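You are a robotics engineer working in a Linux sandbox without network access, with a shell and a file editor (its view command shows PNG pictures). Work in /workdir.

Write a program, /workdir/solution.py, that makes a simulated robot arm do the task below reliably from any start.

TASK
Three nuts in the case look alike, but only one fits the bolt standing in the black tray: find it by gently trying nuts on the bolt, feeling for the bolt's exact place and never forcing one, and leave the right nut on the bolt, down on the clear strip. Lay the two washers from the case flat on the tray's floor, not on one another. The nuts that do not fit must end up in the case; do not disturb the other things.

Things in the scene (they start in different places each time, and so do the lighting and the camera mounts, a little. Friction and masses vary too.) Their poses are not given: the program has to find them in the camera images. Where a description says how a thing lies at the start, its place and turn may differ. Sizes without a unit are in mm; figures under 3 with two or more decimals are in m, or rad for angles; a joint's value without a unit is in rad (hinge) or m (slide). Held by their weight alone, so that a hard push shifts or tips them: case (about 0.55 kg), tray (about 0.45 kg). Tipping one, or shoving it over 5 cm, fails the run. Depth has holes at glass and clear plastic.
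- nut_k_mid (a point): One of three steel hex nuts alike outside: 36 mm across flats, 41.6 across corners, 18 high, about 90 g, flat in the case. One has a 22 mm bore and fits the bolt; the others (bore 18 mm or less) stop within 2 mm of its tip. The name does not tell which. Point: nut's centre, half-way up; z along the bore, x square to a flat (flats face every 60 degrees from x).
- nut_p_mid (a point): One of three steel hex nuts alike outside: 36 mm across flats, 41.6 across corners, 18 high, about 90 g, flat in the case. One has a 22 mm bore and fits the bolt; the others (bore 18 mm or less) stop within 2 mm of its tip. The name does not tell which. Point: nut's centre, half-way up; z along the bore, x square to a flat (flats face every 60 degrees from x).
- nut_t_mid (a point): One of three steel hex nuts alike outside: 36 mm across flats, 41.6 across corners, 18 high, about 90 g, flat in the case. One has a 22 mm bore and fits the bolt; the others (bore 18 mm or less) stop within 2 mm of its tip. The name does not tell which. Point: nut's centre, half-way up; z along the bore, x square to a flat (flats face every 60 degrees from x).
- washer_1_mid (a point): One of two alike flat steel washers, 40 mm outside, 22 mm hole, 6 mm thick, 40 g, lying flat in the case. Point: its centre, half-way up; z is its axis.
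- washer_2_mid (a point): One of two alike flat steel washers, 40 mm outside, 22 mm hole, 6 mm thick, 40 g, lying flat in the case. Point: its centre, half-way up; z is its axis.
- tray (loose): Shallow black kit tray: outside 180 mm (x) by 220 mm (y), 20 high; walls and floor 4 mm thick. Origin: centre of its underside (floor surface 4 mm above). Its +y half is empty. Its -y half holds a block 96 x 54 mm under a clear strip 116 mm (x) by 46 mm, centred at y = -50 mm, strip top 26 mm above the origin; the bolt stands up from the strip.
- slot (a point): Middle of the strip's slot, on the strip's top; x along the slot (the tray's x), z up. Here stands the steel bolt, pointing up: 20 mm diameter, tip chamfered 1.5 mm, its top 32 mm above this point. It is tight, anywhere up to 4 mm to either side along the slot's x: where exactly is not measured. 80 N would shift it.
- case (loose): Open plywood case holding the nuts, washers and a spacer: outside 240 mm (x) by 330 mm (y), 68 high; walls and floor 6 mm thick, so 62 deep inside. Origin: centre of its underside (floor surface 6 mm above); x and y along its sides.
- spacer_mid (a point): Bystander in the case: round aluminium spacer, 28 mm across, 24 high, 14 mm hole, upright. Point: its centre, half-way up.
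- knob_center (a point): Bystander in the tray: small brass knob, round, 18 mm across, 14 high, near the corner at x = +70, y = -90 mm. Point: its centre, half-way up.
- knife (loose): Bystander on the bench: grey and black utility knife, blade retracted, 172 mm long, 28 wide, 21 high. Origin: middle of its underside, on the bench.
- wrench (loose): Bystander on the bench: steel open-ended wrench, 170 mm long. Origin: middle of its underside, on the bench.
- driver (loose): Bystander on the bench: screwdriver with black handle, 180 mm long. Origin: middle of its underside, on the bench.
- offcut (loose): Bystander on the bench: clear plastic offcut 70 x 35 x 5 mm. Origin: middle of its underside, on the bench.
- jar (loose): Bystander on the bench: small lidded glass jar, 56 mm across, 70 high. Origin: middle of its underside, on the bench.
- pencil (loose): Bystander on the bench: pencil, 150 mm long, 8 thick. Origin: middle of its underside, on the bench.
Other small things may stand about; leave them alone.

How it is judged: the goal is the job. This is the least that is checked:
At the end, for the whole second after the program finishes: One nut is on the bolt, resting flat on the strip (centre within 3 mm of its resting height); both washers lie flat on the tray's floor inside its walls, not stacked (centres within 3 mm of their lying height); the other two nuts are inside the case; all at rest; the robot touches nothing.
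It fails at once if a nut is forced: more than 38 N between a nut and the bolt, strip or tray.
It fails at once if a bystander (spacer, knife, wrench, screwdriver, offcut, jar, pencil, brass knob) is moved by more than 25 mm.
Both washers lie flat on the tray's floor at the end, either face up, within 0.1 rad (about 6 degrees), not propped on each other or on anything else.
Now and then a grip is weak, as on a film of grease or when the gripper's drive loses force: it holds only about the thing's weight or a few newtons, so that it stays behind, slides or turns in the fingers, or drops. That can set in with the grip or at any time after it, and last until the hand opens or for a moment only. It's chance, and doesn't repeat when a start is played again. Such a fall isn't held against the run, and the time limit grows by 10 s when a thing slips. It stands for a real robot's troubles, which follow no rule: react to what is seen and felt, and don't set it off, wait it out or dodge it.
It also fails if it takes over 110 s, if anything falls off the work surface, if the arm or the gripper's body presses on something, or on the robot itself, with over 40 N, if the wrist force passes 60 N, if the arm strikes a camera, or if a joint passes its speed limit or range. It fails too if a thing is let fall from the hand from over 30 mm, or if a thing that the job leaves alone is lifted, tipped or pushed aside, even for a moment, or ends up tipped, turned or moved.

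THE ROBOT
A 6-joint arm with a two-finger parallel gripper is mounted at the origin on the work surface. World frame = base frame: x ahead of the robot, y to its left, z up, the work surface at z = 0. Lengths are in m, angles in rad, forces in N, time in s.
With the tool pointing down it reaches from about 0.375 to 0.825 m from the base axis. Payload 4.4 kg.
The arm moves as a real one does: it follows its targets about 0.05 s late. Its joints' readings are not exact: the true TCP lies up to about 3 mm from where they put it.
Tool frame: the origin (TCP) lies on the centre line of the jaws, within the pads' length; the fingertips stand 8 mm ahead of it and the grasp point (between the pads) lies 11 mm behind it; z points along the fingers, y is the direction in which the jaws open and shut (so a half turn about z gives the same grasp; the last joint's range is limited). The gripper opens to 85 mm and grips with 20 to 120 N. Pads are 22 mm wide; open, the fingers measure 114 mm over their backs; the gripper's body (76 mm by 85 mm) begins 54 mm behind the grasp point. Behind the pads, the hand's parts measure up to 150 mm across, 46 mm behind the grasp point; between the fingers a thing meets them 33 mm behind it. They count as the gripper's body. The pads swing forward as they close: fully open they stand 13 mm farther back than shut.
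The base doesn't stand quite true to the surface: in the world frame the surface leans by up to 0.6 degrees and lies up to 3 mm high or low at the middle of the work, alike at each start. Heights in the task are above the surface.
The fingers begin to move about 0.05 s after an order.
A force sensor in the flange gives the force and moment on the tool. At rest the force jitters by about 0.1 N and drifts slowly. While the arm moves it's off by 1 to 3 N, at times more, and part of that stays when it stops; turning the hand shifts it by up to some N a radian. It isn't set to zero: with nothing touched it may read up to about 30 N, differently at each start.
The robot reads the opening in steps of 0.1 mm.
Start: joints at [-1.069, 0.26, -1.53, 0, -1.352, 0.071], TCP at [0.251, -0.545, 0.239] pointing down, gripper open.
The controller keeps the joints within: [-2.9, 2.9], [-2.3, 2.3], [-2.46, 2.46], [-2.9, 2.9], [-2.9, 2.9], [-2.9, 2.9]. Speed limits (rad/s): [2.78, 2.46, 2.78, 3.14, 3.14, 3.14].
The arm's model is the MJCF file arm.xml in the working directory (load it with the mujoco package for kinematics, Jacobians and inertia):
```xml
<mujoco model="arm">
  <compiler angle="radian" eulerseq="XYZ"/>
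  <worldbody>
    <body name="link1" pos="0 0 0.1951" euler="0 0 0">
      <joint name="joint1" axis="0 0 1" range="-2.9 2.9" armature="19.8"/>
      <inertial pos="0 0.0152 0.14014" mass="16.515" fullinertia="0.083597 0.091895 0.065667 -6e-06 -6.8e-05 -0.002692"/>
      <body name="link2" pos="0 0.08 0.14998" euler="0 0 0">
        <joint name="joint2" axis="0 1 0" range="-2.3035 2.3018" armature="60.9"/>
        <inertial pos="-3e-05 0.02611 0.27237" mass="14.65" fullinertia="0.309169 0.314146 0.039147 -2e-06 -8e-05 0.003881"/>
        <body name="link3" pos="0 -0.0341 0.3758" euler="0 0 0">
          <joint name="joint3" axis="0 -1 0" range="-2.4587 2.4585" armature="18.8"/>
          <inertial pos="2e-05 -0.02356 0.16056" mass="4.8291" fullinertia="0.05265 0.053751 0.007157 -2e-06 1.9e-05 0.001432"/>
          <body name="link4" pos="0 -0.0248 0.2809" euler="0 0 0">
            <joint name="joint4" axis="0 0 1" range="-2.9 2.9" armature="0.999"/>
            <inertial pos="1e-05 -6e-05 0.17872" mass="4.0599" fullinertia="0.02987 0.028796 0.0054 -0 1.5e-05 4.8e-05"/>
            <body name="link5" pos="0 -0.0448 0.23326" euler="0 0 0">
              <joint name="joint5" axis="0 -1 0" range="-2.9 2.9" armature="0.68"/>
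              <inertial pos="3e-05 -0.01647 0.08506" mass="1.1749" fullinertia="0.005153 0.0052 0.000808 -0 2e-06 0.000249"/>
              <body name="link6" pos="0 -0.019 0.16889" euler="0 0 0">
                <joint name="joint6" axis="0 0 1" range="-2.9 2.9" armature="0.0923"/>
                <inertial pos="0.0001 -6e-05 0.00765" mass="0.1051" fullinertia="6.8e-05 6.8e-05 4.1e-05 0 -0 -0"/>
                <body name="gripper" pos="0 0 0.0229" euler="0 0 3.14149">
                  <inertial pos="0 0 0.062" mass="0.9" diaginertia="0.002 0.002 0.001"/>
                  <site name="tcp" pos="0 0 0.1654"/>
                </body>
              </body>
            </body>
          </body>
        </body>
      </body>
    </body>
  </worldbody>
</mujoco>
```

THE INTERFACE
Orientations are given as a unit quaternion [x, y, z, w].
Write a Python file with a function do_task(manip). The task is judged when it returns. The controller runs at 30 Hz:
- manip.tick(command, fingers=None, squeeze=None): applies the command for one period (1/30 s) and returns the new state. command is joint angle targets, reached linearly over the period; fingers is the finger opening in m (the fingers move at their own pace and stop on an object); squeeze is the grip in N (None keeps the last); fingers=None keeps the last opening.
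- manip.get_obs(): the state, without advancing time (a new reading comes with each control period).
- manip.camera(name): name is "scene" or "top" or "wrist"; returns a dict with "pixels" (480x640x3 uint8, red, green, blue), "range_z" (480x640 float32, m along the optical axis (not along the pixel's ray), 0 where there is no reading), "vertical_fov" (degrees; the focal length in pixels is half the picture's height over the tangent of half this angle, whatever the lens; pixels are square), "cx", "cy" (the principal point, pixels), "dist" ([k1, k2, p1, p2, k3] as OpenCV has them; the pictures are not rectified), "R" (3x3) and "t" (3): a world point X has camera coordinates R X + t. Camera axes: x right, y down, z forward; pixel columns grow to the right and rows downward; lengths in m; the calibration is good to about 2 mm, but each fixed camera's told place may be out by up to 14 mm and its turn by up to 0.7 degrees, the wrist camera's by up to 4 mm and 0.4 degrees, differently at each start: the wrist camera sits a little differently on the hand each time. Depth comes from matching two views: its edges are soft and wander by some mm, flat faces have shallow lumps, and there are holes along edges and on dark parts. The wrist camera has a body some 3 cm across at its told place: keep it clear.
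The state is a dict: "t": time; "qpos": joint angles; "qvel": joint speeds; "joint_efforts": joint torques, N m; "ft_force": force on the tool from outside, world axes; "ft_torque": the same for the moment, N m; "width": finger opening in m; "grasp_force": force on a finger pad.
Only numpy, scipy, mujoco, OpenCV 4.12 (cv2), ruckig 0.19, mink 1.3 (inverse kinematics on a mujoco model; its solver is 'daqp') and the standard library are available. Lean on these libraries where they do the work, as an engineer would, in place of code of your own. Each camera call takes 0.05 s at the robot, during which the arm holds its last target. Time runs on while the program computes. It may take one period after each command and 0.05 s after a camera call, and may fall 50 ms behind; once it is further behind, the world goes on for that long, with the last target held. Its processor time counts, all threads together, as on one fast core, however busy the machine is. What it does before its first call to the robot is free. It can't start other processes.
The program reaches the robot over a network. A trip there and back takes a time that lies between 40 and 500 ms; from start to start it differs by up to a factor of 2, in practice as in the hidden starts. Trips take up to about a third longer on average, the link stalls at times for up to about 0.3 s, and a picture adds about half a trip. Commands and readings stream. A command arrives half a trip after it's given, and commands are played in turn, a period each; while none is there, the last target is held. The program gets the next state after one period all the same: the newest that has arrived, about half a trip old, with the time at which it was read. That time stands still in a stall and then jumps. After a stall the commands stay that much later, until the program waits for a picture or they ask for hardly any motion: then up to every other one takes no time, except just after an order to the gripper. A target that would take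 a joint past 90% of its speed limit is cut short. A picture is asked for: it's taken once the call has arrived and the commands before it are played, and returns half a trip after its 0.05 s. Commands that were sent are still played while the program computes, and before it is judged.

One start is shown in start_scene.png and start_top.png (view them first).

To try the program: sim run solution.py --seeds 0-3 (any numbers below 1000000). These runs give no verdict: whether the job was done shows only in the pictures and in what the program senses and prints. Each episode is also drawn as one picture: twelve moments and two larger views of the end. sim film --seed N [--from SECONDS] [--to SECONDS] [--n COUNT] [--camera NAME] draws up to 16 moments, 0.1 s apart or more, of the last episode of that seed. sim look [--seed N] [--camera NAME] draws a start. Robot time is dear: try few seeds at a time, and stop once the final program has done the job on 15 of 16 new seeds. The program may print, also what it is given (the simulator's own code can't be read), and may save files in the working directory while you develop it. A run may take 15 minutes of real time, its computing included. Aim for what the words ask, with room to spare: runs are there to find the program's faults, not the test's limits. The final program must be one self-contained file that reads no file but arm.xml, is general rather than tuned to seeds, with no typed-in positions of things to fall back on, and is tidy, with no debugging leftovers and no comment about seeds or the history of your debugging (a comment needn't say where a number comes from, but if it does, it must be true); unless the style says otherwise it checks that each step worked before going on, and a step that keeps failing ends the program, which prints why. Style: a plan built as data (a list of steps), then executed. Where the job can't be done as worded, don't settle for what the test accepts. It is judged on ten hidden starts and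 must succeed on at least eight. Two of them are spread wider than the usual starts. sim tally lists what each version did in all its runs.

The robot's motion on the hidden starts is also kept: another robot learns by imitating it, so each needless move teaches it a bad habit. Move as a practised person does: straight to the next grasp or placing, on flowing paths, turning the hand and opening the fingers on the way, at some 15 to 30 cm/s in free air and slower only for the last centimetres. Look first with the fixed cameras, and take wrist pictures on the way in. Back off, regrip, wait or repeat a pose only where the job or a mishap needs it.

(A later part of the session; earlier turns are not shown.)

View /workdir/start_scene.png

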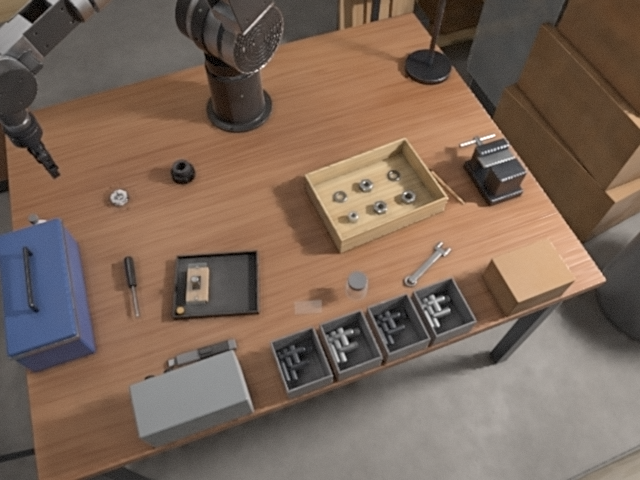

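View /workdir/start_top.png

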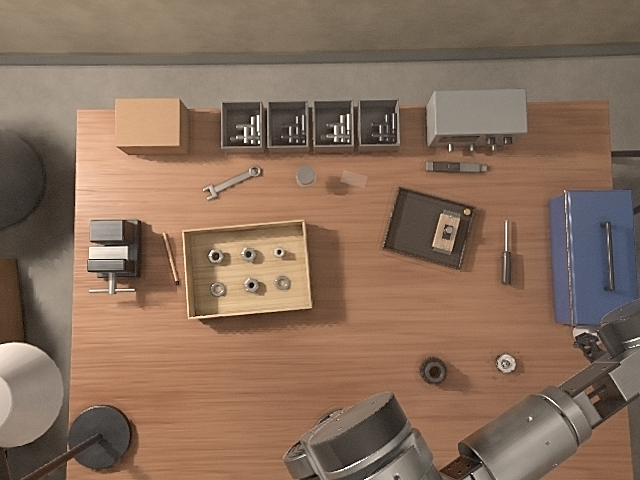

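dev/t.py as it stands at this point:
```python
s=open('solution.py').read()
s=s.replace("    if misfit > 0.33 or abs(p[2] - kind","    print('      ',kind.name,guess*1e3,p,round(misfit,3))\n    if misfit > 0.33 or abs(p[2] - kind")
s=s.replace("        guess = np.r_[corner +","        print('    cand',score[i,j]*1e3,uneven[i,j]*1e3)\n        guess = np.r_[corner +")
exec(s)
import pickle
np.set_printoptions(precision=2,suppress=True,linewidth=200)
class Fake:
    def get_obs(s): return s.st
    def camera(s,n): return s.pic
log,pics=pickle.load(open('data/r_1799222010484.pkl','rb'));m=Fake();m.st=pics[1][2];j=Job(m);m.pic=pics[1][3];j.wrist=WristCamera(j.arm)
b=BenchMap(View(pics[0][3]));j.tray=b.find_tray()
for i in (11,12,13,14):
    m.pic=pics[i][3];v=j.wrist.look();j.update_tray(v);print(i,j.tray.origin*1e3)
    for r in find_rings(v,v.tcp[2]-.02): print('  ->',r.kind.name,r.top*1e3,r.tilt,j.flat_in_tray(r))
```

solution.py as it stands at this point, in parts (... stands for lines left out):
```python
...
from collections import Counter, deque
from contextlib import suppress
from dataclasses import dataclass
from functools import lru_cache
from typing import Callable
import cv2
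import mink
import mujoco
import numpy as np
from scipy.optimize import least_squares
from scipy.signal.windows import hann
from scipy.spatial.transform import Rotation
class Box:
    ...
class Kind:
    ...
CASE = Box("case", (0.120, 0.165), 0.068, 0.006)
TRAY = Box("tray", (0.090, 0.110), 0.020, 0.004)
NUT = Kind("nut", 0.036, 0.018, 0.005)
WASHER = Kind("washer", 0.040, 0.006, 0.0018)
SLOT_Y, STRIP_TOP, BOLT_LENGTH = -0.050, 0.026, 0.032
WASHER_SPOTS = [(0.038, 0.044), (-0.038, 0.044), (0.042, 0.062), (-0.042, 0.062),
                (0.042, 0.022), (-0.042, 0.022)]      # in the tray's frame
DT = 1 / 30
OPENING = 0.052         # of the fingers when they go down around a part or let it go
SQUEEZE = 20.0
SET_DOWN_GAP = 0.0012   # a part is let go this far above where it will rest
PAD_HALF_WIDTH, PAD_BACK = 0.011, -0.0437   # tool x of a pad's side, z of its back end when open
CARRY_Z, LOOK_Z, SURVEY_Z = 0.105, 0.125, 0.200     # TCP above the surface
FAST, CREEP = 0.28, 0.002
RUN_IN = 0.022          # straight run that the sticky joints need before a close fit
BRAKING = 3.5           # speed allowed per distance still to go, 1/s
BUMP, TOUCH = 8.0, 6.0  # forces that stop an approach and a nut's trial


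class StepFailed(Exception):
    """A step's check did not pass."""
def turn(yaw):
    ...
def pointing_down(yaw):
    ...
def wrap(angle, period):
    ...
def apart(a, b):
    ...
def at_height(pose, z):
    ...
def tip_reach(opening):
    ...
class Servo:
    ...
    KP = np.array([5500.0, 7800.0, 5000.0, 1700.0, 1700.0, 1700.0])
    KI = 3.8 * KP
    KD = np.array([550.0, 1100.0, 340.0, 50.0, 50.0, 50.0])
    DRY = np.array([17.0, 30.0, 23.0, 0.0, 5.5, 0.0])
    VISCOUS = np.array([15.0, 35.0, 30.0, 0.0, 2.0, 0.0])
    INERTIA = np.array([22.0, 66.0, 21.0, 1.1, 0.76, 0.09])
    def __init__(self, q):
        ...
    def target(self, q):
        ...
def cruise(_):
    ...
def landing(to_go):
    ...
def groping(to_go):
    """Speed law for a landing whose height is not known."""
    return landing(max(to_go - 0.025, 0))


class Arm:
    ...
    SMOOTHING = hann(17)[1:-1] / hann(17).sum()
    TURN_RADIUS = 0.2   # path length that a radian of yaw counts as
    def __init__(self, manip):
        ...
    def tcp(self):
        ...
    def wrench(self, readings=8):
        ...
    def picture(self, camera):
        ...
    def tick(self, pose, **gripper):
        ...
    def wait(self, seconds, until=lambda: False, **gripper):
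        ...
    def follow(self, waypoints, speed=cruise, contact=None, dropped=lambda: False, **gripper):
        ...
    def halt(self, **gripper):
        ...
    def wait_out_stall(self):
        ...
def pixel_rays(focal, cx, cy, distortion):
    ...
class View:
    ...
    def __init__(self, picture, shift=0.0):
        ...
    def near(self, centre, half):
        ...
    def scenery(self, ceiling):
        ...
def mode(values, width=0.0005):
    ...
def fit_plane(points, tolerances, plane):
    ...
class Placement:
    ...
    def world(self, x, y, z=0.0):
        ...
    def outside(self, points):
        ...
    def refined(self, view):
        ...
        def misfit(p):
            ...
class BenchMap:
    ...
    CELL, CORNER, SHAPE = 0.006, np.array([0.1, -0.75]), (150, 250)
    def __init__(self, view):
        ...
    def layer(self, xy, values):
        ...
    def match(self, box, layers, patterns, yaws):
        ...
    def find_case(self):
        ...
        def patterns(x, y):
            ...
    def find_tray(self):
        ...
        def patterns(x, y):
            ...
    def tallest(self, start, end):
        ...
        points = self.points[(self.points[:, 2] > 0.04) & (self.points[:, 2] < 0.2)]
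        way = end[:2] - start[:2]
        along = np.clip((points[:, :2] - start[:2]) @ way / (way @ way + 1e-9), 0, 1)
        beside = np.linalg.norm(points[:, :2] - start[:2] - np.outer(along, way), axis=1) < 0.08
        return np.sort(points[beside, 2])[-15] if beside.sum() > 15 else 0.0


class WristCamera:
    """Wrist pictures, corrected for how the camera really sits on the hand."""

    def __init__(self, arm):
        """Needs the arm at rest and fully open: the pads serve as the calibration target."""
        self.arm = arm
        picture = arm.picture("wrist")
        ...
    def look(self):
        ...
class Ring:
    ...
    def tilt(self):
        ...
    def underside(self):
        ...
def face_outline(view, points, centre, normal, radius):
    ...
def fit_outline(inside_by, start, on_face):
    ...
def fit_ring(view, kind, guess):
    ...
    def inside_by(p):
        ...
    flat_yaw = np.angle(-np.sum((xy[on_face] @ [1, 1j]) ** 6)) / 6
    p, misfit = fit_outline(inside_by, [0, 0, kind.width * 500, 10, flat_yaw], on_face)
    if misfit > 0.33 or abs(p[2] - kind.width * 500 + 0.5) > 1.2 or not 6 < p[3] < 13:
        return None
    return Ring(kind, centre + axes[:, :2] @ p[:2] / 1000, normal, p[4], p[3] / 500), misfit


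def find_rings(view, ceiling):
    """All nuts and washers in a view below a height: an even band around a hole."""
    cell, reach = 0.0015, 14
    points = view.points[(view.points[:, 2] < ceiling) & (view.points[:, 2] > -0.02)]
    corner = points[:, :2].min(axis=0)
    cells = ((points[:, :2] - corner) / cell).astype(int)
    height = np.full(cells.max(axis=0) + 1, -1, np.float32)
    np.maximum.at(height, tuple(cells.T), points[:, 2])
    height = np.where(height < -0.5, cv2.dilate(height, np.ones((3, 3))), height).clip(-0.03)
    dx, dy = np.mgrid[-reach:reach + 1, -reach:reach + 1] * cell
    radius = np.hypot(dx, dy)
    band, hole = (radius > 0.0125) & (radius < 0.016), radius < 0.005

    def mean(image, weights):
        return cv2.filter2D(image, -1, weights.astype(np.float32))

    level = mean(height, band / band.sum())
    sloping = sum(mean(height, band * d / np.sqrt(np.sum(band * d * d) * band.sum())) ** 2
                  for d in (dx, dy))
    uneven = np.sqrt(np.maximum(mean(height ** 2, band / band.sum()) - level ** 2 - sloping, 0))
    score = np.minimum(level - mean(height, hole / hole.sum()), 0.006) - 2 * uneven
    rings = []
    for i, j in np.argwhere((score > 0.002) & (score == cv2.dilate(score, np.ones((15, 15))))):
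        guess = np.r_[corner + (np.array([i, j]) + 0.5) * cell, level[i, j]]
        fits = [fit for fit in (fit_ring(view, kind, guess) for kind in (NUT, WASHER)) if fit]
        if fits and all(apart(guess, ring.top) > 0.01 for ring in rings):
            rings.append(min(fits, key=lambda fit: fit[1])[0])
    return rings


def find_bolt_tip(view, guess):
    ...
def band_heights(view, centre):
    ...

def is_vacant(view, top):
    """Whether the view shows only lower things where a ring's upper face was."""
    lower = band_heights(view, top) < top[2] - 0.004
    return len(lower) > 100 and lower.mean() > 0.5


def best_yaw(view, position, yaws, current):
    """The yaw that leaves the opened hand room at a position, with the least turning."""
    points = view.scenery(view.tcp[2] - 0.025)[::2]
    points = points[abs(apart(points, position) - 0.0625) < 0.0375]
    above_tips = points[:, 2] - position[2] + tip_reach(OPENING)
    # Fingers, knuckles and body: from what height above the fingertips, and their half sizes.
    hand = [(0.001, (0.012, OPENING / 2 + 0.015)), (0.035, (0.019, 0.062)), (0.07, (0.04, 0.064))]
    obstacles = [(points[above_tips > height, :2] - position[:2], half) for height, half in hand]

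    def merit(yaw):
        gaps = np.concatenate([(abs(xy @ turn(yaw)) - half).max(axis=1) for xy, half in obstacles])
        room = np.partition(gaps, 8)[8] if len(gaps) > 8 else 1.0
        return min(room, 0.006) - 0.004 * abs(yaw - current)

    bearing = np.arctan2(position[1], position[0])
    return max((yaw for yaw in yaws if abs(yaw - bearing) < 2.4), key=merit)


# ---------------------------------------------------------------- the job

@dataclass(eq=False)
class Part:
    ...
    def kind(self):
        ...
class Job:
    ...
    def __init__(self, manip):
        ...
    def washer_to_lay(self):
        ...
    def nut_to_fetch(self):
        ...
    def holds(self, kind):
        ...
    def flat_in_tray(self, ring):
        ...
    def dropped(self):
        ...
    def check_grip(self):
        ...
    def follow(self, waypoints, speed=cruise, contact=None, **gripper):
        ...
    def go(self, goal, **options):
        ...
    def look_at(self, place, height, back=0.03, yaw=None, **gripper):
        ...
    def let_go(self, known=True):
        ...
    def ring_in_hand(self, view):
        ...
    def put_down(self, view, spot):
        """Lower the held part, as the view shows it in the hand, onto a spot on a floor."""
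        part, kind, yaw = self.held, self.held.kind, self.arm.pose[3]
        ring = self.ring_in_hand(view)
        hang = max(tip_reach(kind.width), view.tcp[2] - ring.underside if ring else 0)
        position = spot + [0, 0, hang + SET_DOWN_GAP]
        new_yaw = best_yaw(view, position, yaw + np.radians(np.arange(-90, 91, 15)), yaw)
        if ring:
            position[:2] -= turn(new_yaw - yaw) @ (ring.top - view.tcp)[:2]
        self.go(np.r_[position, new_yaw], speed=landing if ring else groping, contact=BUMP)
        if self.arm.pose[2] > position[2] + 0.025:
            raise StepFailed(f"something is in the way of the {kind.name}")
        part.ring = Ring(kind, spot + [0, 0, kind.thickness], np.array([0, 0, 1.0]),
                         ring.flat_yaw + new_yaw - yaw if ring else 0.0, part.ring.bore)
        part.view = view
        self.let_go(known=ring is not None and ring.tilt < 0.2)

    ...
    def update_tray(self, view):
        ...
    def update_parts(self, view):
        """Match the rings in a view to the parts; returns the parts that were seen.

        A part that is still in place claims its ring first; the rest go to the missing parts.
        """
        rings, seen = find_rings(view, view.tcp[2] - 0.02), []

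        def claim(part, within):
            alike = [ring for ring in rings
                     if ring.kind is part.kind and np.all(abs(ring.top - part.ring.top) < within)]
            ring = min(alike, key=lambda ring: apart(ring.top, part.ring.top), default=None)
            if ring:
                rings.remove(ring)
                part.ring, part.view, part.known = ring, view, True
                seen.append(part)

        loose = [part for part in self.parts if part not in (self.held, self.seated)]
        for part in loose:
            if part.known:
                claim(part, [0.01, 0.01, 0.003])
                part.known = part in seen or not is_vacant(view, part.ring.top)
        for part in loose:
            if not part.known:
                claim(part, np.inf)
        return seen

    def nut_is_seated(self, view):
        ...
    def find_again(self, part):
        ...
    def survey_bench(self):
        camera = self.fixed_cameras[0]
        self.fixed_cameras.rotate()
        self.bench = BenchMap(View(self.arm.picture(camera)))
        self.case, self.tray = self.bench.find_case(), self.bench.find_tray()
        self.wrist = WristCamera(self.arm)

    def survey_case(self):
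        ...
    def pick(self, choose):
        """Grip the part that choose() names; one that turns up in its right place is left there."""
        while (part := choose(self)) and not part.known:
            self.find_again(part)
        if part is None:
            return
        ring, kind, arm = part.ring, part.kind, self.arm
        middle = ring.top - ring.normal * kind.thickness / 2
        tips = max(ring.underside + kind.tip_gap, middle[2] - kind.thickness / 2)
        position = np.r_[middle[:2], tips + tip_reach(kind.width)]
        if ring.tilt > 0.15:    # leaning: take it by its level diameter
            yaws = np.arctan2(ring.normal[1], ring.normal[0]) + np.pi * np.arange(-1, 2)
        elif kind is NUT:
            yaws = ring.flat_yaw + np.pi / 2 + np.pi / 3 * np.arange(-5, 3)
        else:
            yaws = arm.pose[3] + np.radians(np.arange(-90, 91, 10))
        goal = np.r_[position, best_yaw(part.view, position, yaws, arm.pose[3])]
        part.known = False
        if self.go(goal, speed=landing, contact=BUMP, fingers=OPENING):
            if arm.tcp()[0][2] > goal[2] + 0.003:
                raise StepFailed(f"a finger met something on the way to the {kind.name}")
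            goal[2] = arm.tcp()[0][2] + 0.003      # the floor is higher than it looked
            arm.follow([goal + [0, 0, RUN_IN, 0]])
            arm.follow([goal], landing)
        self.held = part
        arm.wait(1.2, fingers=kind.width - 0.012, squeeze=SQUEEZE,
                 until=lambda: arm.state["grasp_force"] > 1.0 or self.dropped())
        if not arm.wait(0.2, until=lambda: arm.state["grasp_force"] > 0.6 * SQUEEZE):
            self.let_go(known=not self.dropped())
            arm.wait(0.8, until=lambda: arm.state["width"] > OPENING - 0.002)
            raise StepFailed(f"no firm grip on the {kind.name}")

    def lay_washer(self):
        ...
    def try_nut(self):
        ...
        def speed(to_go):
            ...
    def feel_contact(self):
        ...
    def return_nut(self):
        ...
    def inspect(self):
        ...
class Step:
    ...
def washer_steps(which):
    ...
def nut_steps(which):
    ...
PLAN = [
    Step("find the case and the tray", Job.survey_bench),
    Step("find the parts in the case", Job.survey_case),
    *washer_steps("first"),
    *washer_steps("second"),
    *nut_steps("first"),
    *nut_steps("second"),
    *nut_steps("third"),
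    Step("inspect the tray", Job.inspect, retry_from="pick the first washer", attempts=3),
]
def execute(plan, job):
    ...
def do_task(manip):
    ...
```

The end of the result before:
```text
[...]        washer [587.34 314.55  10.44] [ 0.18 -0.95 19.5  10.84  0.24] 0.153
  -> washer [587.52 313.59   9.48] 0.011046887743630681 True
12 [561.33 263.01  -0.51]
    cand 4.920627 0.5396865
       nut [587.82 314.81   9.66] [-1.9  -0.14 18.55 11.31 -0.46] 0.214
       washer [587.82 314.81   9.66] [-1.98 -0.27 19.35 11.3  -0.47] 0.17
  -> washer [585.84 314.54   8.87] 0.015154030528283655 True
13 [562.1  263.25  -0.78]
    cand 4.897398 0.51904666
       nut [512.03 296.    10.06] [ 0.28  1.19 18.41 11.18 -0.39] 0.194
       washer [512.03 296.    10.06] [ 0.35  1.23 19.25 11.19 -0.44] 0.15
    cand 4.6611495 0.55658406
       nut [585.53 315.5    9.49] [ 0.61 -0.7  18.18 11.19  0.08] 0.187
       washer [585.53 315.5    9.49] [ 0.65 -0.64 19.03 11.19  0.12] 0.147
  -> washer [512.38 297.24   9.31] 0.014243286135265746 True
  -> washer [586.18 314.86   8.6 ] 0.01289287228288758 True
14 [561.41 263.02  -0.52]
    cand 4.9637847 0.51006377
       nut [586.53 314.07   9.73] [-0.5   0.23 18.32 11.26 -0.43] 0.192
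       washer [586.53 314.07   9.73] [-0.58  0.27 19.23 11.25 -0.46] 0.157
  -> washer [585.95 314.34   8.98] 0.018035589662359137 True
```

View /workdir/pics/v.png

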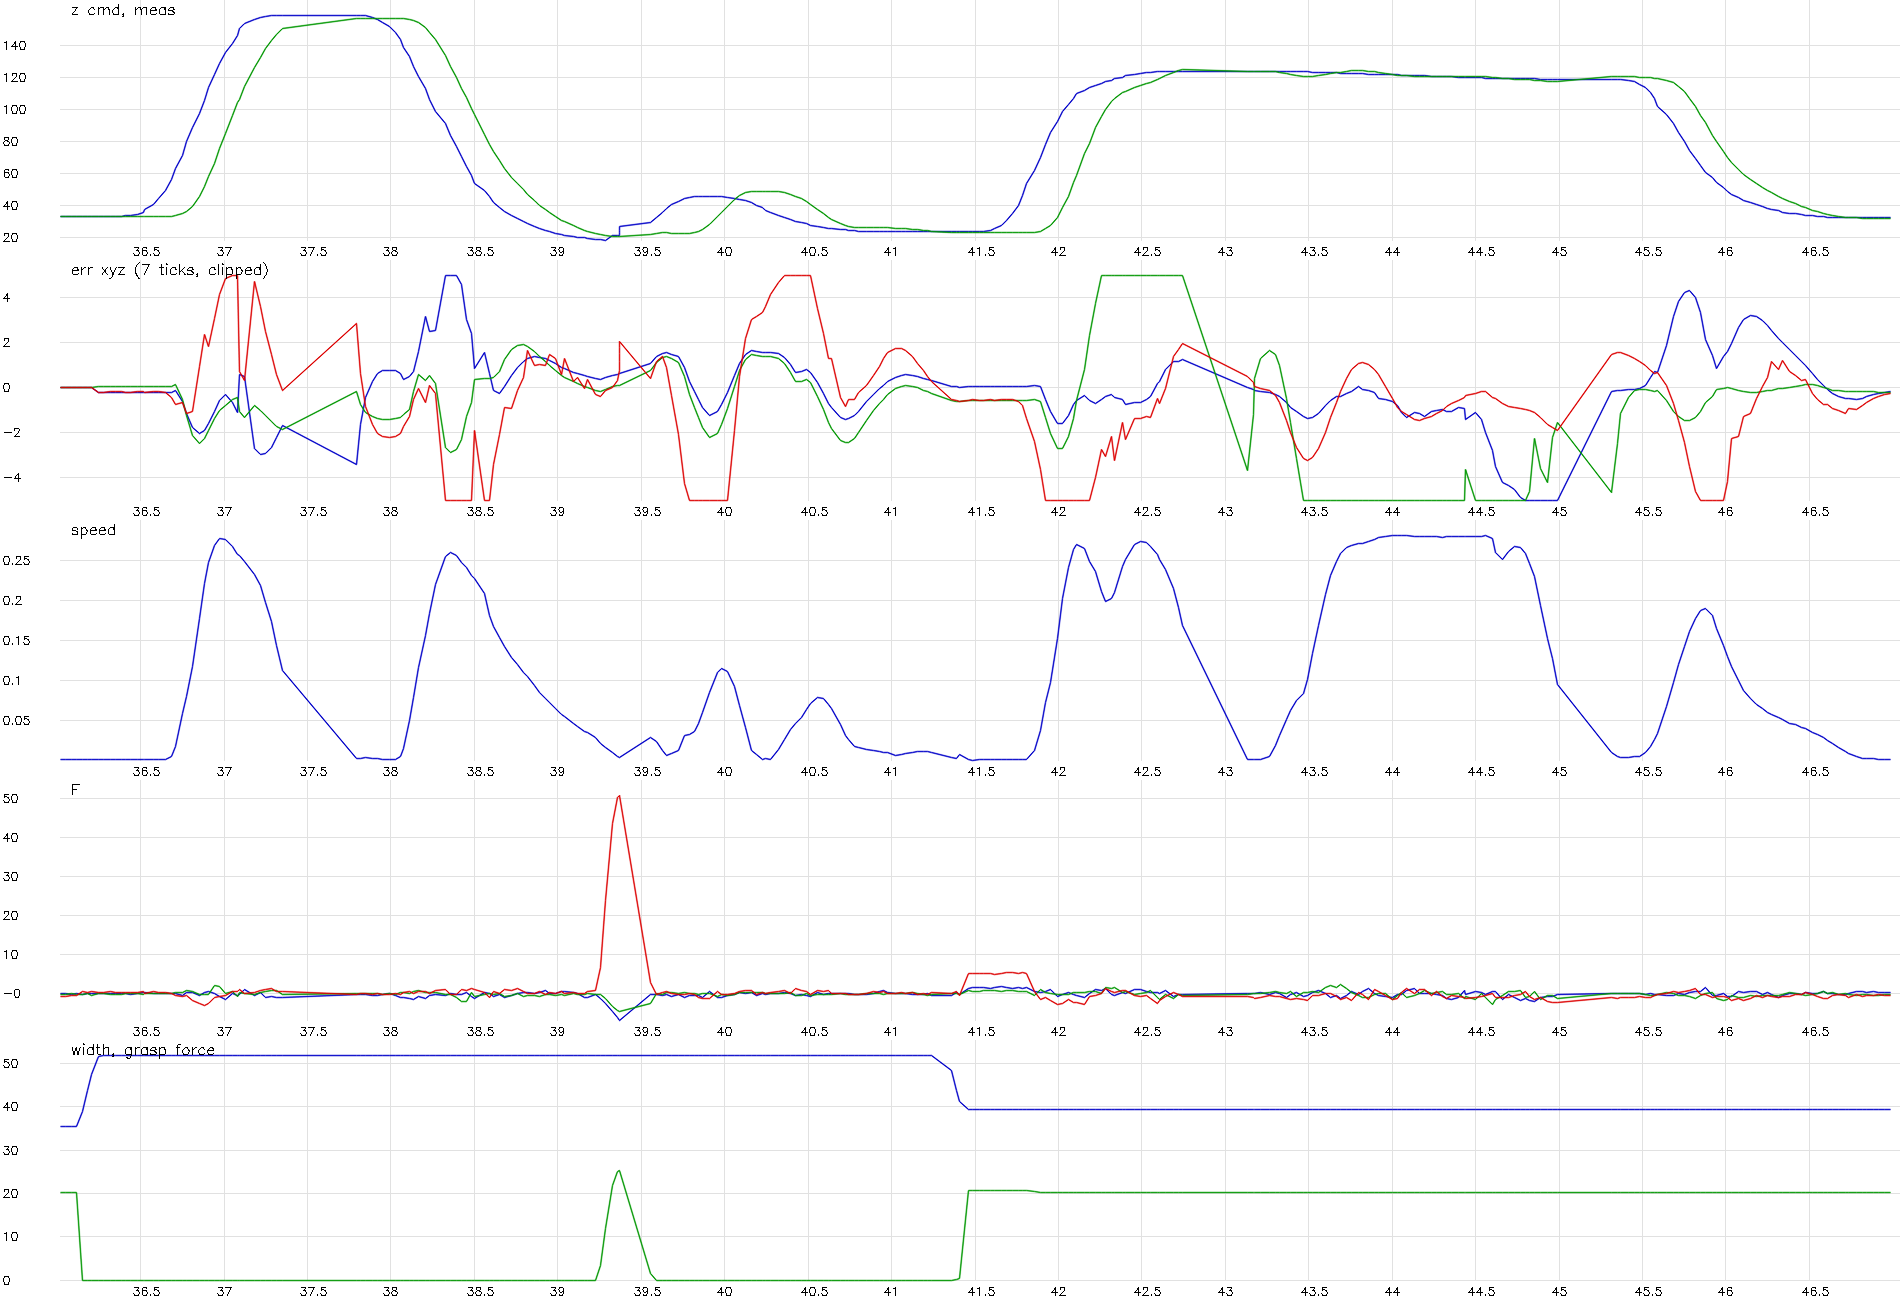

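```bash
cd /workdir; cp solution.py dev/sol_prev.py; python - <<'E'
s=open('solution.py').read()
def rep(a,b):
    global s
    assert s.count(a)==1,a
    s=s.replace(a,b)
rep('''    height = np.full(cells.max(axis=0) + 1, -1, np.float32)
    np.maximum.at(height, tuple(cells.T), points[:, 2])
    height = np.where(height < -0.5, cv2.dilate(height, np.ones((3, 3))), height).clip(-0.03)
''','''    height = np.full(cells.max(axis=0) + 1, 1, np.float32)
    np.minimum.at(height, tuple(cells.T), points[:, 2])     # stray points float above, never below
    height = np.where(height == 1, cv2.erode(height, np.ones((3, 3))), height)
    height[height == 1] = -0.03
''')
rep('''    """The yaw that leaves the opened hand room at a position, with the least turning."""''',
'''    """The yaw that leaves the opened hand room at a position with little turning, and that room."""''')
rep('''    def merit(yaw):
        gaps = np.concatenate([(abs(xy @ turn(yaw)) - half).max(axis=1) for xy, half in obstacles])
        room = np.partition(gaps, 8)[8] if len(gaps) > 8 else 1.0
        return min(room, 0.006) - 0.004 * abs(yaw - current)

    bearing = np.arctan2(position[1], position[0])
    return max((yaw for yaw in yaws if abs(yaw - bearing) < 2.4), key=merit)
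''','''    def room(yaw):
        gaps = np.concatenate([(abs(xy @ turn(yaw)) - half).max(axis=1) for xy, half in obstacles])
        return min(np.partition(gaps, 8)[8], 0.006) if len(gaps) > 8 else 0.006

    bearing = np.arctan2(position[1], position[0])
    options = [(yaw, room(yaw)) for yaw in yaws if abs(yaw - bearing) < 2.4]
    return max(options, key=lambda option: option[1] - 0.003 * abs(option[0] - current))


def plan_grasp(ring, view, current_yaw):
    """The hand pose to grip a ring, higher up if it lies in a tight place, and the room left."""
    kind = ring.kind
    middle = ring.top - ring.normal * kind.thickness / 2
    if ring.tilt > 0.15:    # leaning: take it by its level diameter
        yaws = np.arctan2(ring.normal[1], ring.normal[0]) + np.pi * np.arange(-1, 2)
    elif kind is NUT:
        yaws = ring.flat_yaw + np.pi / 2 + np.pi / 3 * np.arange(-5, 3)
    else:
        yaws = current_yaw + np.radians(np.arange(-90, 91, 10))
    lowest = max(ring.underside + kind.tip_gap, middle[2] - kind.thickness / 2)
    options = []
    for tips in np.arange(lowest, max(ring.top[2] - 0.003, lowest + 0.001), 0.003):
        position = np.r_[middle[:2], tips + tip_reach(kind.width)]
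        yaw, room = best_yaw(view, position, yaws, current_yaw)
        options.append((np.r_[position, yaw], room))
        if room > ENOUGH_ROOM:
            return options[-1]
    return max(options, key=lambda option: option[1])
''')
rep("    above_tips = points[:, 2] - position[2] + tip_reach(OPENING)\n","    above_tips = points[:, 2] - position[2] + tip_reach(WASHER.width)\n")
rep("hand = [(0.001, (0.012,","hand = [(0.0005, (0.012,")
rep("RUN_IN = 0.022 ","ENOUGH_ROOM = 0.002     # around the fingers, to land them at the usual speed\nRUN_IN = 0.022 ")
rep("new_yaw = best_yaw(","new_yaw, _ = best_yaw(")
a=s.index("        ring, kind, arm = part.ring, part.kind, self.arm");b=s.index("            if arm.tcp()[0][2] > goal[2] + 0.003")
s=s[:a]+'''        kind, arm = part.kind, self.arm
        goal, room = plan_grasp(part.ring, part.view, arm.pose[3])
        part.known = False
        if self.go(goal, speed=landing if room > ENOUGH_ROOM else groping, contact=BUMP, fingers=OPENING):
'''+s[b:]
rep('''    """Speed law for a landing whose height is not known."""''','''    """Speed law for a landing that may meet something early."""''')
open('solution.py','w').write(s)
E
cat > dev/t.py <<'E'
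import pickle,glob,numpy as np,time
A={};B={};exec(open('dev/sol_prev.py').read(),A);exec(open('solution.py').read(),B)
np.set_printoptions(precision=2,suppress=True,linewidth=200)
class Fake:
    def get_obs(s): return s.st
    def camera(s,n): return s.pic
tot=[0,0]
for f in sorted(glob.glob('data/r_*')):
    log,pics=pickle.load(open(f,'rb'));m=Fake();m.st=pics[1][2];j=B['Job'](m);m.pic=pics[1][3];j.wrist=B['WristCamera'](j.arm)
    for i in range(2,len(pics)):
        m.pic=pics[i][3];v=j.wrist.look();R=[X['find_rings'](v,v.tcp[2]-.02) for X in(A,B)];r=[''.join(sorted(q.kind.name[0] for q in x)) for x in R];tot[0]+=len(r[0]);tot[1]+=len(r[1])
        if r[0]!=r[1]: print(f,i,r)
        y=np.arctan2(v.tool[1,0],v.tool[0,0])
        if i==2 or (f.endswith('131788.pkl') and i in(5,7)):
            t=time.time();G=[B['plan_grasp'](q,v,y) for q in R[1]];print(f[-10:],i,[(q.kind.name[0],round(g[3]-y,2).item(),round(float(room)*1e3,1),round((g[2]-q.top[2])*1e3)) for q,(g,room) in zip(R[1],G)],round((time.time()-t)/max(1,len(G)),3))
print(tot)
E
OMP_NUM_THREADS=1 python dev/t.py
```

```text
955086.pkl 2 [('n', -0.13, 6.0, -6), ('n', -0.19, 6.0, -6), ('n', -0.37, 6.0, -6), ('w', 0.87, 5.6, 2), ('w', 0.87, 4.1, 2)] 0.013
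021326.pkl 2 [('w', 0.0, 6.0, 2)] 0.009
027802.pkl 2 [('n', -0.2, 6.0, -6), ('w', 0.0, 6.0, 2), ('n', -0.45, 6.0, -6), ('w', 0.35, 5.9, 2), ('n', 0.25, 6.0, -6)] 0.016
029572.pkl 2 [('n', -0.5, 6.0, -6), ('n', -0.15, 6.0, -6), ('w', -0.7, 5.8, 2), ('w', 0.0, 6.0, 2), ('n', 0.26, 6.0, -6)] 0.013
029784.pkl 2 [('n', 0.31, 6.0, -6), ('w', 0.0, 6.0, 2), ('w', 0.52, 6.0, 2), ('n', -0.42, 6.0, -6), ('n', 0.21, 5.5, -6)] 0.013
033156.pkl 2 [('n', 0.61, 6.0, -6)] 0.009
143771.pkl 2 [('n', -0.08, 6.0, -6), ('n', -0.51, 6.0, -6), ('n', 0.52, 6.0, -6), ('w', 0.0, 6.0, 2), ('w', -0.52, 6.0, 2)] 0.013
266342.pkl 2 [('n', 0.31, 6.0, -7), ('w', 0.0, 6.0, 2), ('w', 0.35, 0.6, 2), ('n', -0.43, 6.0, -6), ('n', 0.21, 5.7, -6)] 0.013
268189.pkl 2 [('n', -0.2, 6.0, -6), ('w', -0.17, 3.4, 2), ('n', -0.47, 6.0, -6), ('w', 0.0, 6.0, 2), ('n', 0.25, 6.0, -6)] 0.014
282543.pkl 2 [('n', -0.49, 6.0, -6), ('n', -0.15, 6.0, -6), ('w', 0.0, 6.0, 2), ('w', 0.35, 6.0, 2), ('n', 0.24, 6.0, -6)] 0.012
284027.pkl 2 [('n', -0.2, 6.0, -6), ('w', -0.52, 3.8, 2), ('n', -0.05, 6.0, -6), ('w', 0.0, 6.0, 2), ('n', -0.3, 6.0, -6)] 0.014
data/r_1799221284027.pkl 6 ['w', 'ww']
330220.pkl 2 [('w', 0.0, 6.0, 2), ('n', -0.38, 6.0, -6), ('n', 0.8, 6.0, -6), ('n', 0.35, 6.0, -6), ('w', 0.0, 6.0, 2)] 0.016
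338931.pkl 2 [('n', 0.52, 6.0, -6), ('n', -0.13, 6.0, -6), ('w', -0.17, 6.0, 2), ('w', 1.05, 2.8, 2), ('n', -0.45, 6.0, -6)] 0.014
349119.pkl 2 [('n', -0.08, 6.0, -6), ('n', -0.81, 6.0, -6), ('n', -0.05, 6.0, -6), ('w', 0.0, 6.0, 2), ('w', 0.0, 6.0, 2)] 0.012
352221.pkl 2 [('n', 0.08, 6.0, -6), ('n', -0.06, 6.0, -6), ('w', -0.17, 5.0, 2), ('w', -0.35, 5.4, 2), ('n', -0.51, 6.0, -6)] 0.014
651918.pkl 2 [('n', -0.36, 6.0, -6), ('w', 0.0, 6.0, 2), ('n', -0.27, 6.0, -6), ('n', 0.07, 6.0, -6), ('w', 0.0, 6.0, 2)] 0.014
data/r_1799221651918.pkl 5 ['w', 'ww']
699676.pkl 2 [('n', -0.25, 6.0, -6), ('n', 0.14, 6.0, -6), ('w', 0.0, 5.5, 2), ('w', 0.17, 6.0, 2), ('n', 0.39, 5.5, -6)] 0.013
data/r_1799221699676.pkl 4 ['', 'w']
702791.pkl 2 [('w', 0.0, 6.0, 2), ('n', -0.19, 6.0, -7), ('n', 0.28, 6.0, -6), ('n', 0.31, 6.0, -6), ('w', -0.17, 6.0, 2)] 0.014
771293.pkl 2 [('n', -0.16, 6.0, -6), ('w', 0.0, 6.0, 2), ('n', -0.47, 6.0, -6), ('w', 0.0, 6.0, 2), ('n', 0.25, 6.0, -6)] 0.013
874739.pkl 2 [('n', 0.09, 6.0, -6), ('n', -0.07, 6.0, -6), ('w', 0.0, 6.0, 2), ('w', -1.05, 6.0, 2), ('n', -0.51, 6.0, -6)] 0.015
010484.pkl 2 [('n', -0.18, 6.0, -6), ('w', 0.0, 6.0, 2), ('n', -0.44, 6.0, -6), ('w', 0.0, 6.0, 2), ('n', 0.24, 6.0, -6)] 0.013
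data/r_1799222010484.pkl 12 ['w', 'ww']
data/r_1799222010484.pkl 14 ['w', 'ww']
data/r_1799222010484.pkl 16 ['w', 'ww']
131788.pkl 2 [('n', 0.09, 6.0, -6), ('n', -0.08, 6.0, -6), ('w', 0.17, 3.9, 2), ('w', -0.87, 6.0, 2), ('n', -0.49, 6.0, -6)] 0.015
131788.pkl 5 [('w', -0.01, 6.0, 1)] 0.01
131788.pkl 7 [('n', 0.02, 6.0, -1), ('w', -0.87, 4.5, 2)] 0.023
[256, 262]
```

```bash
cd /workdir; python - <<'E'
s=open('solution.py').read()
def rep(a,b):
    global s
    assert s.count(a)==1,a
    s=s.replace(a,b)
rep("def best_yaw(view, position, yaws, current):","def best_yaw(view, position, floor, yaws, current):")
rep("    points = points[abs(apart(points, position) - 0.0625) < 0.0375]\n","    distance = apart(points, position)\n    points = points[(distance > 0.025) & (distance < 0.1) & (points[:, 2] > floor + 0.0045)]\n")
rep("hand = [(0.0005, (0.012,","hand = [(-0.001, (0.012,")
rep("best_yaw(view, position, yaws, current_yaw)","best_yaw(view, position, ring.underside, yaws, current_yaw)")
rep("best_yaw(view, position, yaw + np","best_yaw(view, position, spot[2], yaw + np")
open('solution.py','w').write(s)
E
OMP_NUM_THREADS=1 python dev/t.py | grep -v data/; awk 'length>110' solution.py; sed -n '/^# -* the job/,$p' solution.py
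```

```text
955086.pkl 2 [('n', -0.13, 6.0, -6), ('n', -0.19, 6.0, -6), ('n', -0.37, 6.0, -6), ('w', 0.0, 6.0, 2), ('w', 0.0, 6.0, 2)] 0.013
021326.pkl 2 [('w', 0.0, 6.0, 2)] 0.008
027802.pkl 2 [('n', -0.2, 6.0, -6), ('w', 0.0, 6.0, 2), ('n', -0.45, 6.0, -6), ('w', 0.0, 6.0, 2), ('n', 0.25, 6.0, -6)] 0.013
029572.pkl 2 [('n', -0.5, 6.0, -6), ('n', -0.15, 6.0, -6), ('w', 0.0, 6.0, 2), ('w', 0.0, 6.0, 2), ('n', 0.26, 5.6, -6)] 0.012
029784.pkl 2 [('n', 0.31, 6.0, -6), ('w', 0.0, 6.0, 2), ('w', 0.0, 6.0, 2), ('n', -0.42, 6.0, -6), ('n', 0.21, 5.5, -6)] 0.013
033156.pkl 2 [('n', 0.61, 4.1, -6)] 0.008
143771.pkl 2 [('n', -0.08, 6.0, -6), ('n', -0.51, 6.0, -6), ('n', 0.52, 6.0, -6), ('w', 0.0, 6.0, 2), ('w', 0.0, 6.0, 2)] 0.013
266342.pkl 2 [('n', 0.31, 4.7, -7), ('w', 0.0, 6.0, 2), ('w', 0.0, 6.0, 2), ('n', -0.43, 6.0, -6), ('n', 0.21, 5.7, -6)] 0.013
268189.pkl 2 [('n', -0.2, 6.0, -6), ('w', 0.0, 6.0, 2), ('n', -0.47, 6.0, -6), ('w', 0.0, 6.0, 2), ('n', 0.25, 6.0, -6)] 0.013
282543.pkl 2 [('n', -0.49, 6.0, -6), ('n', -0.15, 6.0, -6), ('w', 0.0, 6.0, 2), ('w', 0.0, 6.0, 2), ('n', 0.24, 5.9, -6)] 0.014
284027.pkl 2 [('n', -0.2, 6.0, -6), ('w', 0.0, 6.0, 2), ('n', -0.05, 6.0, -6), ('w', 0.0, 6.0, 2), ('n', -0.3, 6.0, -6)] 0.016
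330220.pkl 2 [('w', 0.0, 6.0, 2), ('n', -0.38, 6.0, -6), ('n', -0.25, 3.9, -6), ('n', 0.35, 6.0, -6), ('w', 0.0, 6.0, 2)] 0.014
338931.pkl 2 [('n', 0.52, 6.0, -6), ('n', -0.13, 6.0, -6), ('w', 0.0, 6.0, 2), ('w', 0.0, 6.0, 2), ('n', -0.45, 6.0, -6)] 0.014
349119.pkl 2 [('n', -0.08, 6.0, -6), ('n', -0.81, 6.0, -6), ('n', -0.05, 6.0, -6), ('w', 0.0, 6.0, 2), ('w', 0.0, 6.0, 2)] 0.013
352221.pkl 2 [('n', 0.08, 6.0, -6), ('n', -0.06, 6.0, -6), ('w', 0.0, 6.0, 2), ('w', 0.0, 6.0, 2), ('n', -0.51, 6.0, -6)] 0.014
651918.pkl 2 [('n', -0.36, 6.0, -6), ('w', 0.0, 6.0, 2), ('n', -0.27, 6.0, -6), ('n', 0.07, 6.0, -6), ('w', 0.0, 6.0, 2)] 0.013
699676.pkl 2 [('n', -0.25, 6.0, -6), ('n', 0.14, 6.0, -6), ('w', 0.0, 6.0, 2), ('w', 0.0, 6.0, 2), ('n', 0.39, 5.5, -6)] 0.015
702791.pkl 2 [('w', 0.0, 6.0, 2), ('n', -0.19, 6.0, -7), ('n', 0.28, 6.0, -6), ('n', 0.31, 6.0, -6), ('w', 0.0, 6.0, 2)] 0.014
771293.pkl 2 [('n', -0.16, 6.0, -6), ('w', 0.0, 6.0, 2), ('n', -0.47, 6.0, -6), ('w', 0.0, 6.0, 2), ('n', 0.25, 6.0, -6)] 0.014
874739.pkl 2 [('n', 0.09, 6.0, -6), ('n', -0.07, 6.0, -6), ('w', 0.0, 6.0, 2), ('w', 0.0, 6.0, 2), ('n', -0.51, 6.0, -6)] 0.013
010484.pkl 2 [('n', -0.18, 6.0, -6), ('w', 0.0, 6.0, 2), ('n', -0.44, 6.0, -6), ('w', 0.0, 6.0, 2), ('n', 0.24, 6.0, -6)] 0.016
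131788.pkl 2 [('n', 0.09, 6.0, -6), ('n', -0.08, 6.0, -6), ('w', 0.0, 6.0, 2), ('w', 0.0, 6.0, 2), ('n', -0.49, 6.0, -6)] 0.013
131788.pkl 5 [('w', -0.01, 6.0, 1)] 0.01
131788.pkl 7 [('n', 0.02, 6.0, -1), ('w', -0.35, 6.0, 2)] 0.024
[256, 262]
# ---------------------------------------------------------------- the job

@dataclass(eq=False)
class Part:
    """What is known of one nut or washer."""
    ring: Ring              # as last seen or put down
    view: View              # the picture that shows its surroundings
    home: np.ndarray        # its upper face's place in the case at the start
    known: bool = True      # False after a mishap, until it is seen again
    misfit: bool = False

    @property
    def kind(self):
        return self.ring.kind


class Job:
    """The state of the work, and the actions that the plan's steps call."""

    def __init__(self, manip):
        self.arm = Arm(manip)
        self.fixed_cameras = deque(["top", "scene"])
        self.survey_heights = deque(SURVEY_Z + np.array([0, 0.05, 0.1]))
        self.bench = self.wrist = self.case = self.tray = self.bolt = None
        self.parts, self.held, self.seated = [], None, None

    # What remains to be done

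    def washer_to_lay(self):
        left = [part for part in self.parts if part.kind is WASHER
                and not (part.known and self.flat_in_tray(part.ring))]
        return min(left, key=lambda part: (part.known, apart(part.ring.top, self.arm.pose)), default=None)

    def nut_to_fetch(self):
        """A nut that has gone astray, else the untried one whose bore looks widest."""
        nuts = [part for part in self.parts if part.kind is NUT and part is not self.seated]
        strays = [nut for nut in nuts if not nut.known or self.case.outside(nut.ring.top) > -CASE.wall]
        untried = [] if self.seated else [nut for nut in nuts if not nut.misfit]
        return max(strays or untried, key=lambda nut: nut.ring.bore, default=None)

    def holds(self, kind):
        return self.held is not None and self.held.kind is kind

    def flat_in_tray(self, ring):
        return (self.tray.outside(ring.top) < -TRAY.wall and ring.tilt < 0.06
                and abs(ring.top[2] - self.tray.origin[2] - TRAY.wall - ring.kind.thickness) < 0.0025)

    # Moving

    def dropped(self):
        return self.held is not None and self.arm.state["width"] < self.held.kind.width - 0.0045

    def check_grip(self):
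        """If the part has left the fingers, note where, and fail the step."""
        arm, part = self.arm, self.held
        if arm.dropped_at is not None or self.dropped():
            part.ring.top = arm.tcp()[0] if arm.dropped_at is None else arm.dropped_at
            arm.dropped_at = None
            self.let_go(known=False)
            raise StepFailed(f"the {part.kind.name} slipped from the fingers")

    def follow(self, waypoints, speed=cruise, contact=None, **gripper):
        touched = self.arm.follow(waypoints, speed, contact, self.dropped, **gripper)
        self.check_grip()
        return touched

    def go(self, goal, **options):
        """Up, across and down to a pose in one motion; returns whether a contact stopped it."""
        start = self.arm.pose
        clear = max(CARRY_Z, self.bench.tallest(start, goal) + 0.04) + self.case.origin[2]
        corners = []
        if apart(start, goal) > 0.004 or abs(start[3] - goal[3]) > 0.05:
            corners = [at_height(end, clear) for end in (start, goal) if end[2] < clear]
        return self.follow([*corners, goal], **options)

    def look_at(self, place, height, back=0.03, yaw=None, **gripper):
        """Take a wrist picture with the hand held back, so that the place shows before the fingers."""
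        yaw = self.arm.pose[3] if yaw is None else yaw
        xy = place[:2] - turn(yaw)[:, 0] * back
        xy *= np.clip(np.linalg.norm(xy), 0.34, 0.82) / np.linalg.norm(xy)
        self.go(np.r_[xy, self.case.origin[2] + height, yaw], **gripper)
        view = self.wrist.look()
        self.check_grip()
        return view

    def let_go(self, known=True):
        self.arm.wait(0.17, fingers=OPENING)
        self.held.known, self.held = known, None

    def ring_in_hand(self, view):
        """The held part as the wrist camera sees it, or None."""
        kind = self.held.kind
        ahead = tip_reach(kind.width) + kind.tip_gap - kind.thickness
        for x, z in ((0, 0), (0.007, 0), (-0.007, 0), (0, -0.02)):
            fit = fit_ring(view, kind, view.tcp + view.tool @ [x, 0, ahead + z])
            if fit:
                return fit[0]
        return None

    def put_down(self, view, spot):
        """Lower the held part, as the view shows it in the hand, onto a spot on a floor."""
        part, kind, yaw = self.held, self.held.kind, self.arm.pose[3]
        ring = self.ring_in_hand(view)
        hang = max(tip_reach(kind.width), view.tcp[2] - ring.underside if ring else 0)
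        position = spot + [0, 0, hang + SET_DOWN_GAP]
        new_yaw, _ = best_yaw(view, position, spot[2], yaw + np.radians(np.arange(-90, 91, 15)), yaw)
        if ring:
            position[:2] -= turn(new_yaw - yaw) @ (ring.top - view.tcp)[:2]
        self.go(np.r_[position, new_yaw], speed=landing if ring else groping, contact=BUMP)
        if self.arm.pose[2] > position[2] + 0.025:
            raise StepFailed(f"something is in the way of the {kind.name}")
        part.ring = Ring(kind, spot + [0, 0, kind.thickness], np.array([0, 0, 1.0]),
                         ring.flat_yaw + new_yaw - yaw if ring else 0.0, part.ring.bore)
        part.view = view
        self.let_go(known=ring is not None and ring.tilt < 0.2)

    # Keeping track of things

    def update_tray(self, view):
        self.tray = self.tray.refined(view)
        self.bolt = self.tray.world(0, SLOT_Y, STRIP_TOP + BOLT_LENGTH)

    def update_parts(self, view):
        """Match the rings in a view to the parts; returns the parts that were seen.

        A part that is still in place claims its ring first; the rest go to the missing parts.
        """
        rings, seen = find_rings(view, view.tcp[2] - 0.02), []

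        def claim(part, within):
            alike = [ring for ring in rings
                     if ring.kind is part.kind and np.all(abs(ring.top - part.ring.top) < within)]
            ring = min(alike, key=lambda ring: apart(ring.top, part.ring.top), default=None)
            if ring:
                rings.remove(ring)
                part.ring, part.view, part.known = ring, view, True
                seen.append(part)

        loose = [part for part in self.parts if part not in (self.held, self.seated)]
        for part in loose:
            if part.known:
                claim(part, [0.01, 0.01, 0.003])
                part.known = part in seen or not is_vacant(view, part.ring.top)
        for part in loose:
            if not part.known:
                claim(part, np.inf)
        return seen

    def nut_is_seated(self, view):
        """Whether a nut's upper face shows around the bolt at the height of one on the strip."""
        try:
            self.bolt = find_bolt_tip(view, self.bolt)
        except StepFailed:
            return False
        face = self.bolt - [0, 0, BOLT_LENGTH - NUT.thickness]
        on_face = abs(band_heights(view, face) - face[2]) < 0.0025
        return len(on_face) > 50 and on_face.mean() > 0.7

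    def find_again(self, part):
        """Look for a part where it was lost, then over the places where it may have rolled."""
        lost_at = part.ring.top
        places = [self.tray.origin, self.case.origin, (self.tray.origin + self.case.origin) / 2]
        places.sort(key=lambda place: apart(place, lost_at))
        for place, height in [(lost_at, LOOK_Z + 0.03), (lost_at, 0.3), *((p, 0.25) for p in places)]:
            view = self.look_at(place, height, back=0.04, fingers=OPENING)
            if self.tray.outside(place) < 0.03:
                with suppress(StepFailed):
                    self.update_tray(view)
            if part.kind is NUT and not self.seated and self.nut_is_seated(view):
                self.seated, part.known = part, True
            self.update_parts(view)
            if part.known:
                return
        raise StepFailed(f"the lost {part.kind.name} is nowhere to be seen")

    # Steps

    def survey_bench(self):
        camera = self.fixed_cameras[0]
        self.fixed_cameras.rotate()
        self.bench = BenchMap(View(self.arm.picture(camera)))
        self.case, self.tray = self.bench.find_case(), self.bench.find_tray()
        self.wrist = WristCamera(self.arm)

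    def survey_case(self):
        view = self.look_at(self.case.origin, self.survey_heights[0], 0.04, self.case.yaw, fingers=OPENING)
        self.survey_heights.rotate(-1)
        self.case = self.case.refined(view)
        rings = [ring for ring in find_rings(view, self.case.origin[2] + 0.04)
                 if self.case.outside(ring.top) < 0]
        if Counter(ring.kind for ring in rings) != {NUT: 3, WASHER: 2}:
            raise StepFailed(f"the case shows {[ring.kind.name for ring in rings]}")
        self.parts = [Part(ring, view, ring.top) for ring in rings]

    def pick(self, choose):
        """Grip the part that choose() names; one that turns up in its right place is left there."""
        while (part := choose(self)) and not part.known:
            self.find_again(part)
        if part is None:
            return
        kind, arm = part.kind, self.arm
        goal, room = plan_grasp(part.ring, part.view, arm.pose[3])
        part.known = False
        if self.go(goal, speed=landing if room > ENOUGH_ROOM else groping, contact=BUMP, fingers=OPENING):
            if arm.tcp()[0][2] > goal[2] + 0.003:
                raise StepFailed(f"a finger met something on the way to the {kind.name}")
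            goal[2] = arm.tcp()[0][2] + 0.003      # the floor is higher than it looked
            arm.follow([goal + [0, 0, RUN_IN, 0]])
            arm.follow([goal], landing)
        self.held = part
        arm.wait(1.2, fingers=kind.width - 0.012, squeeze=SQUEEZE,
                 until=lambda: arm.state["grasp_force"] > 1.0 or self.dropped())
        if not arm.wait(0.2, until=lambda: arm.state["grasp_force"] > 0.6 * SQUEEZE):
            self.let_go(known=not self.dropped())
            arm.wait(0.8, until=lambda: arm.state["width"] > OPENING - 0.002)
            raise StepFailed(f"no firm grip on the {kind.name}")

    def lay_washer(self):
        view = self.look_at(self.tray.world(0, 0.03), LOOK_Z)
        self.update_tray(view)
        self.update_parts(view)
        others = [part.ring.top for part in self.parts if part is not self.held]
        spot = max((self.tray.world(x, y, TRAY.wall) for x, y in WASHER_SPOTS),
                   key=lambda spot: min(apart(others, spot).min(), 0.065))
        self.put_down(view, spot)

    def try_nut(self):
        """Slide the held nut down the bolt; where it stops at the tip, feel for the bolt's place."""
        arm, nut = self.arm, self.held
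        view = self.look_at(self.bolt, LOOK_Z - 0.005, back=0.024)
        self.bolt = find_bolt_tip(view, self.bolt)
        ring = self.ring_in_hand(view)
        if ring is None or ring.tilt > 0.07:
            self.return_nut()
            nut.known = False
            raise StepFailed("the nut had turned in the fingers")
        on_tip = np.r_[self.bolt + [0, 0, NUT.thickness] - (ring.top - view.tcp), arm.pose[3]]
        slide = BOLT_LENGTH - SET_DOWN_GAP

        def speed(to_go):
            """Creep while the nut's underside passes the bolt's tip."""
            from_tip = abs(to_go - slide + 0.0008) - 0.0017
            return min(CREEP + BRAKING * max(from_tip, 0), 0.004 + BRAKING * to_go, FAST)

        last_side = np.zeros(2)
        for tries_left in (2, 1, 0):
            self.follow([on_tip + [0, 0, RUN_IN, 0], on_tip - [0, 0, slide, 0]], speed, TOUCH)
            if arm.pose[2] < on_tip[2] - 0.004:
                break
            side = self.feel_contact()
            if not tries_left or np.linalg.norm(side) < 0.004 or side @ last_side < 0:
                nut.misfit = True
                return
            on_tip[:2] += 0.002 * side / np.linalg.norm(side)
            last_side = side
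            self.follow([at_height(arm.pose, on_tip[2] + RUN_IN)])
        if not self.nut_is_seated(self.wrist.look()):
            raise StepFailed("the nut did not come down to the strip")
        self.seated = nut
        self.let_go()

    def feel_contact(self):
        """Where the bolt bears on the nut's underside, from the hand's axis."""
        self.arm.wait(0.3)
        wrench = self.arm.wrench(5) - self.arm.tare
        force, moment = wrench[:3], wrench[3:]
        moment = moment + np.cross([0, 0, 0.177], force)
        return np.array([-moment[1], moment[0]]) / max(force[2], TOUCH)

    def return_nut(self):
        nut = self.held
        view = self.look_at(nut.home, LOOK_Z - 0.01)
        self.put_down(view, nut.home - [0, 0, NUT.thickness])

    def inspect(self):
        """Rise clear and check the tray: both washers flat on its floor, a nut down on the bolt."""
        view = self.look_at(self.tray.origin, LOOK_Z + 0.04, back=0.045)
        self.update_tray(view)
        seen = self.update_parts(view)
        for part in self.parts:
            if part.kind is WASHER and part not in seen:
                part.known = False
        if self.seated and not self.nut_is_seated(view):
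            self.seated.known, self.seated = False, None
        if self.washer_to_lay():
            raise StepFailed("a washer is not lying flat in the tray")
        if not self.seated:
            for part in self.parts:
                part.misfit = False
            raise StepFailed("no nut is down on the bolt")
        if self.nut_to_fetch():
            raise StepFailed("a nut that does not fit is outside the case")


# ---------------------------------------------------------------- the plan

@dataclass(frozen=True)
class Step:
    name: str
    action: Callable
    needed: Callable = lambda job: True
    retry_from: str = None      # the step to resume at if this one fails; by default itself
    attempts: int = 4


def washer_steps(which):
    pick = f"pick the {which} washer"
    return [
        Step(pick, lambda job: job.pick(Job.washer_to_lay),
             needed=lambda job: not job.held and job.washer_to_lay()),
        Step(f"lay the {which} washer in the tray", Job.lay_washer,
             needed=lambda job: job.holds(WASHER), retry_from=pick),
    ]


def nut_steps(which):
    pick = f"pick the {which} nut"
    return [
        Step(pick, lambda job: job.pick(Job.nut_to_fetch),
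             needed=lambda job: not job.held and job.nut_to_fetch()),
        Step(f"try the {which} nut on the bolt", Job.try_nut,
             needed=lambda job: job.holds(NUT) and not job.held.misfit and not job.seated, retry_from=pick),
        Step(f"put the {which} nut back in the case", Job.return_nut,
             needed=lambda job: job.holds(NUT), retry_from=pick),
    ]


PLAN = [
    Step("find the case and the tray", Job.survey_bench),
    Step("find the parts in the case", Job.survey_case),
    *washer_steps("first"),
    *washer_steps("second"),
    *nut_steps("first"),
    *nut_steps("second"),
    *nut_steps("third"),
    Step("inspect the tray", Job.inspect, retry_from="pick the first washer", attempts=3),
]


def execute(plan, job):
    """Run the steps that are needed, in order; a step that keeps failing ends the job."""
    names = [step.name for step in plan]
    failures, index = Counter(), 0
    while index < len(plan):
        step = plan[index]
        index += 1
        if not step.needed(job):
            continue
        try:
            step.action(job)
            print(f"{job.arm.state['t']:5.1f} s  done: {step.name}")
        except StepFailed as reason:
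            print(f"{job.arm.state['t']:5.1f} s  failed: {step.name}: {reason}")
            failures[step.name] += 1
            if failures[step.name] >= step.attempts:
                print(f"Giving up: could not {step.name}: {reason}")
                return
            index = names.index(step.retry_from or step.name)
    print("The job is done.")


def do_task(manip):
    execute(PLAN, Job(manip))
```

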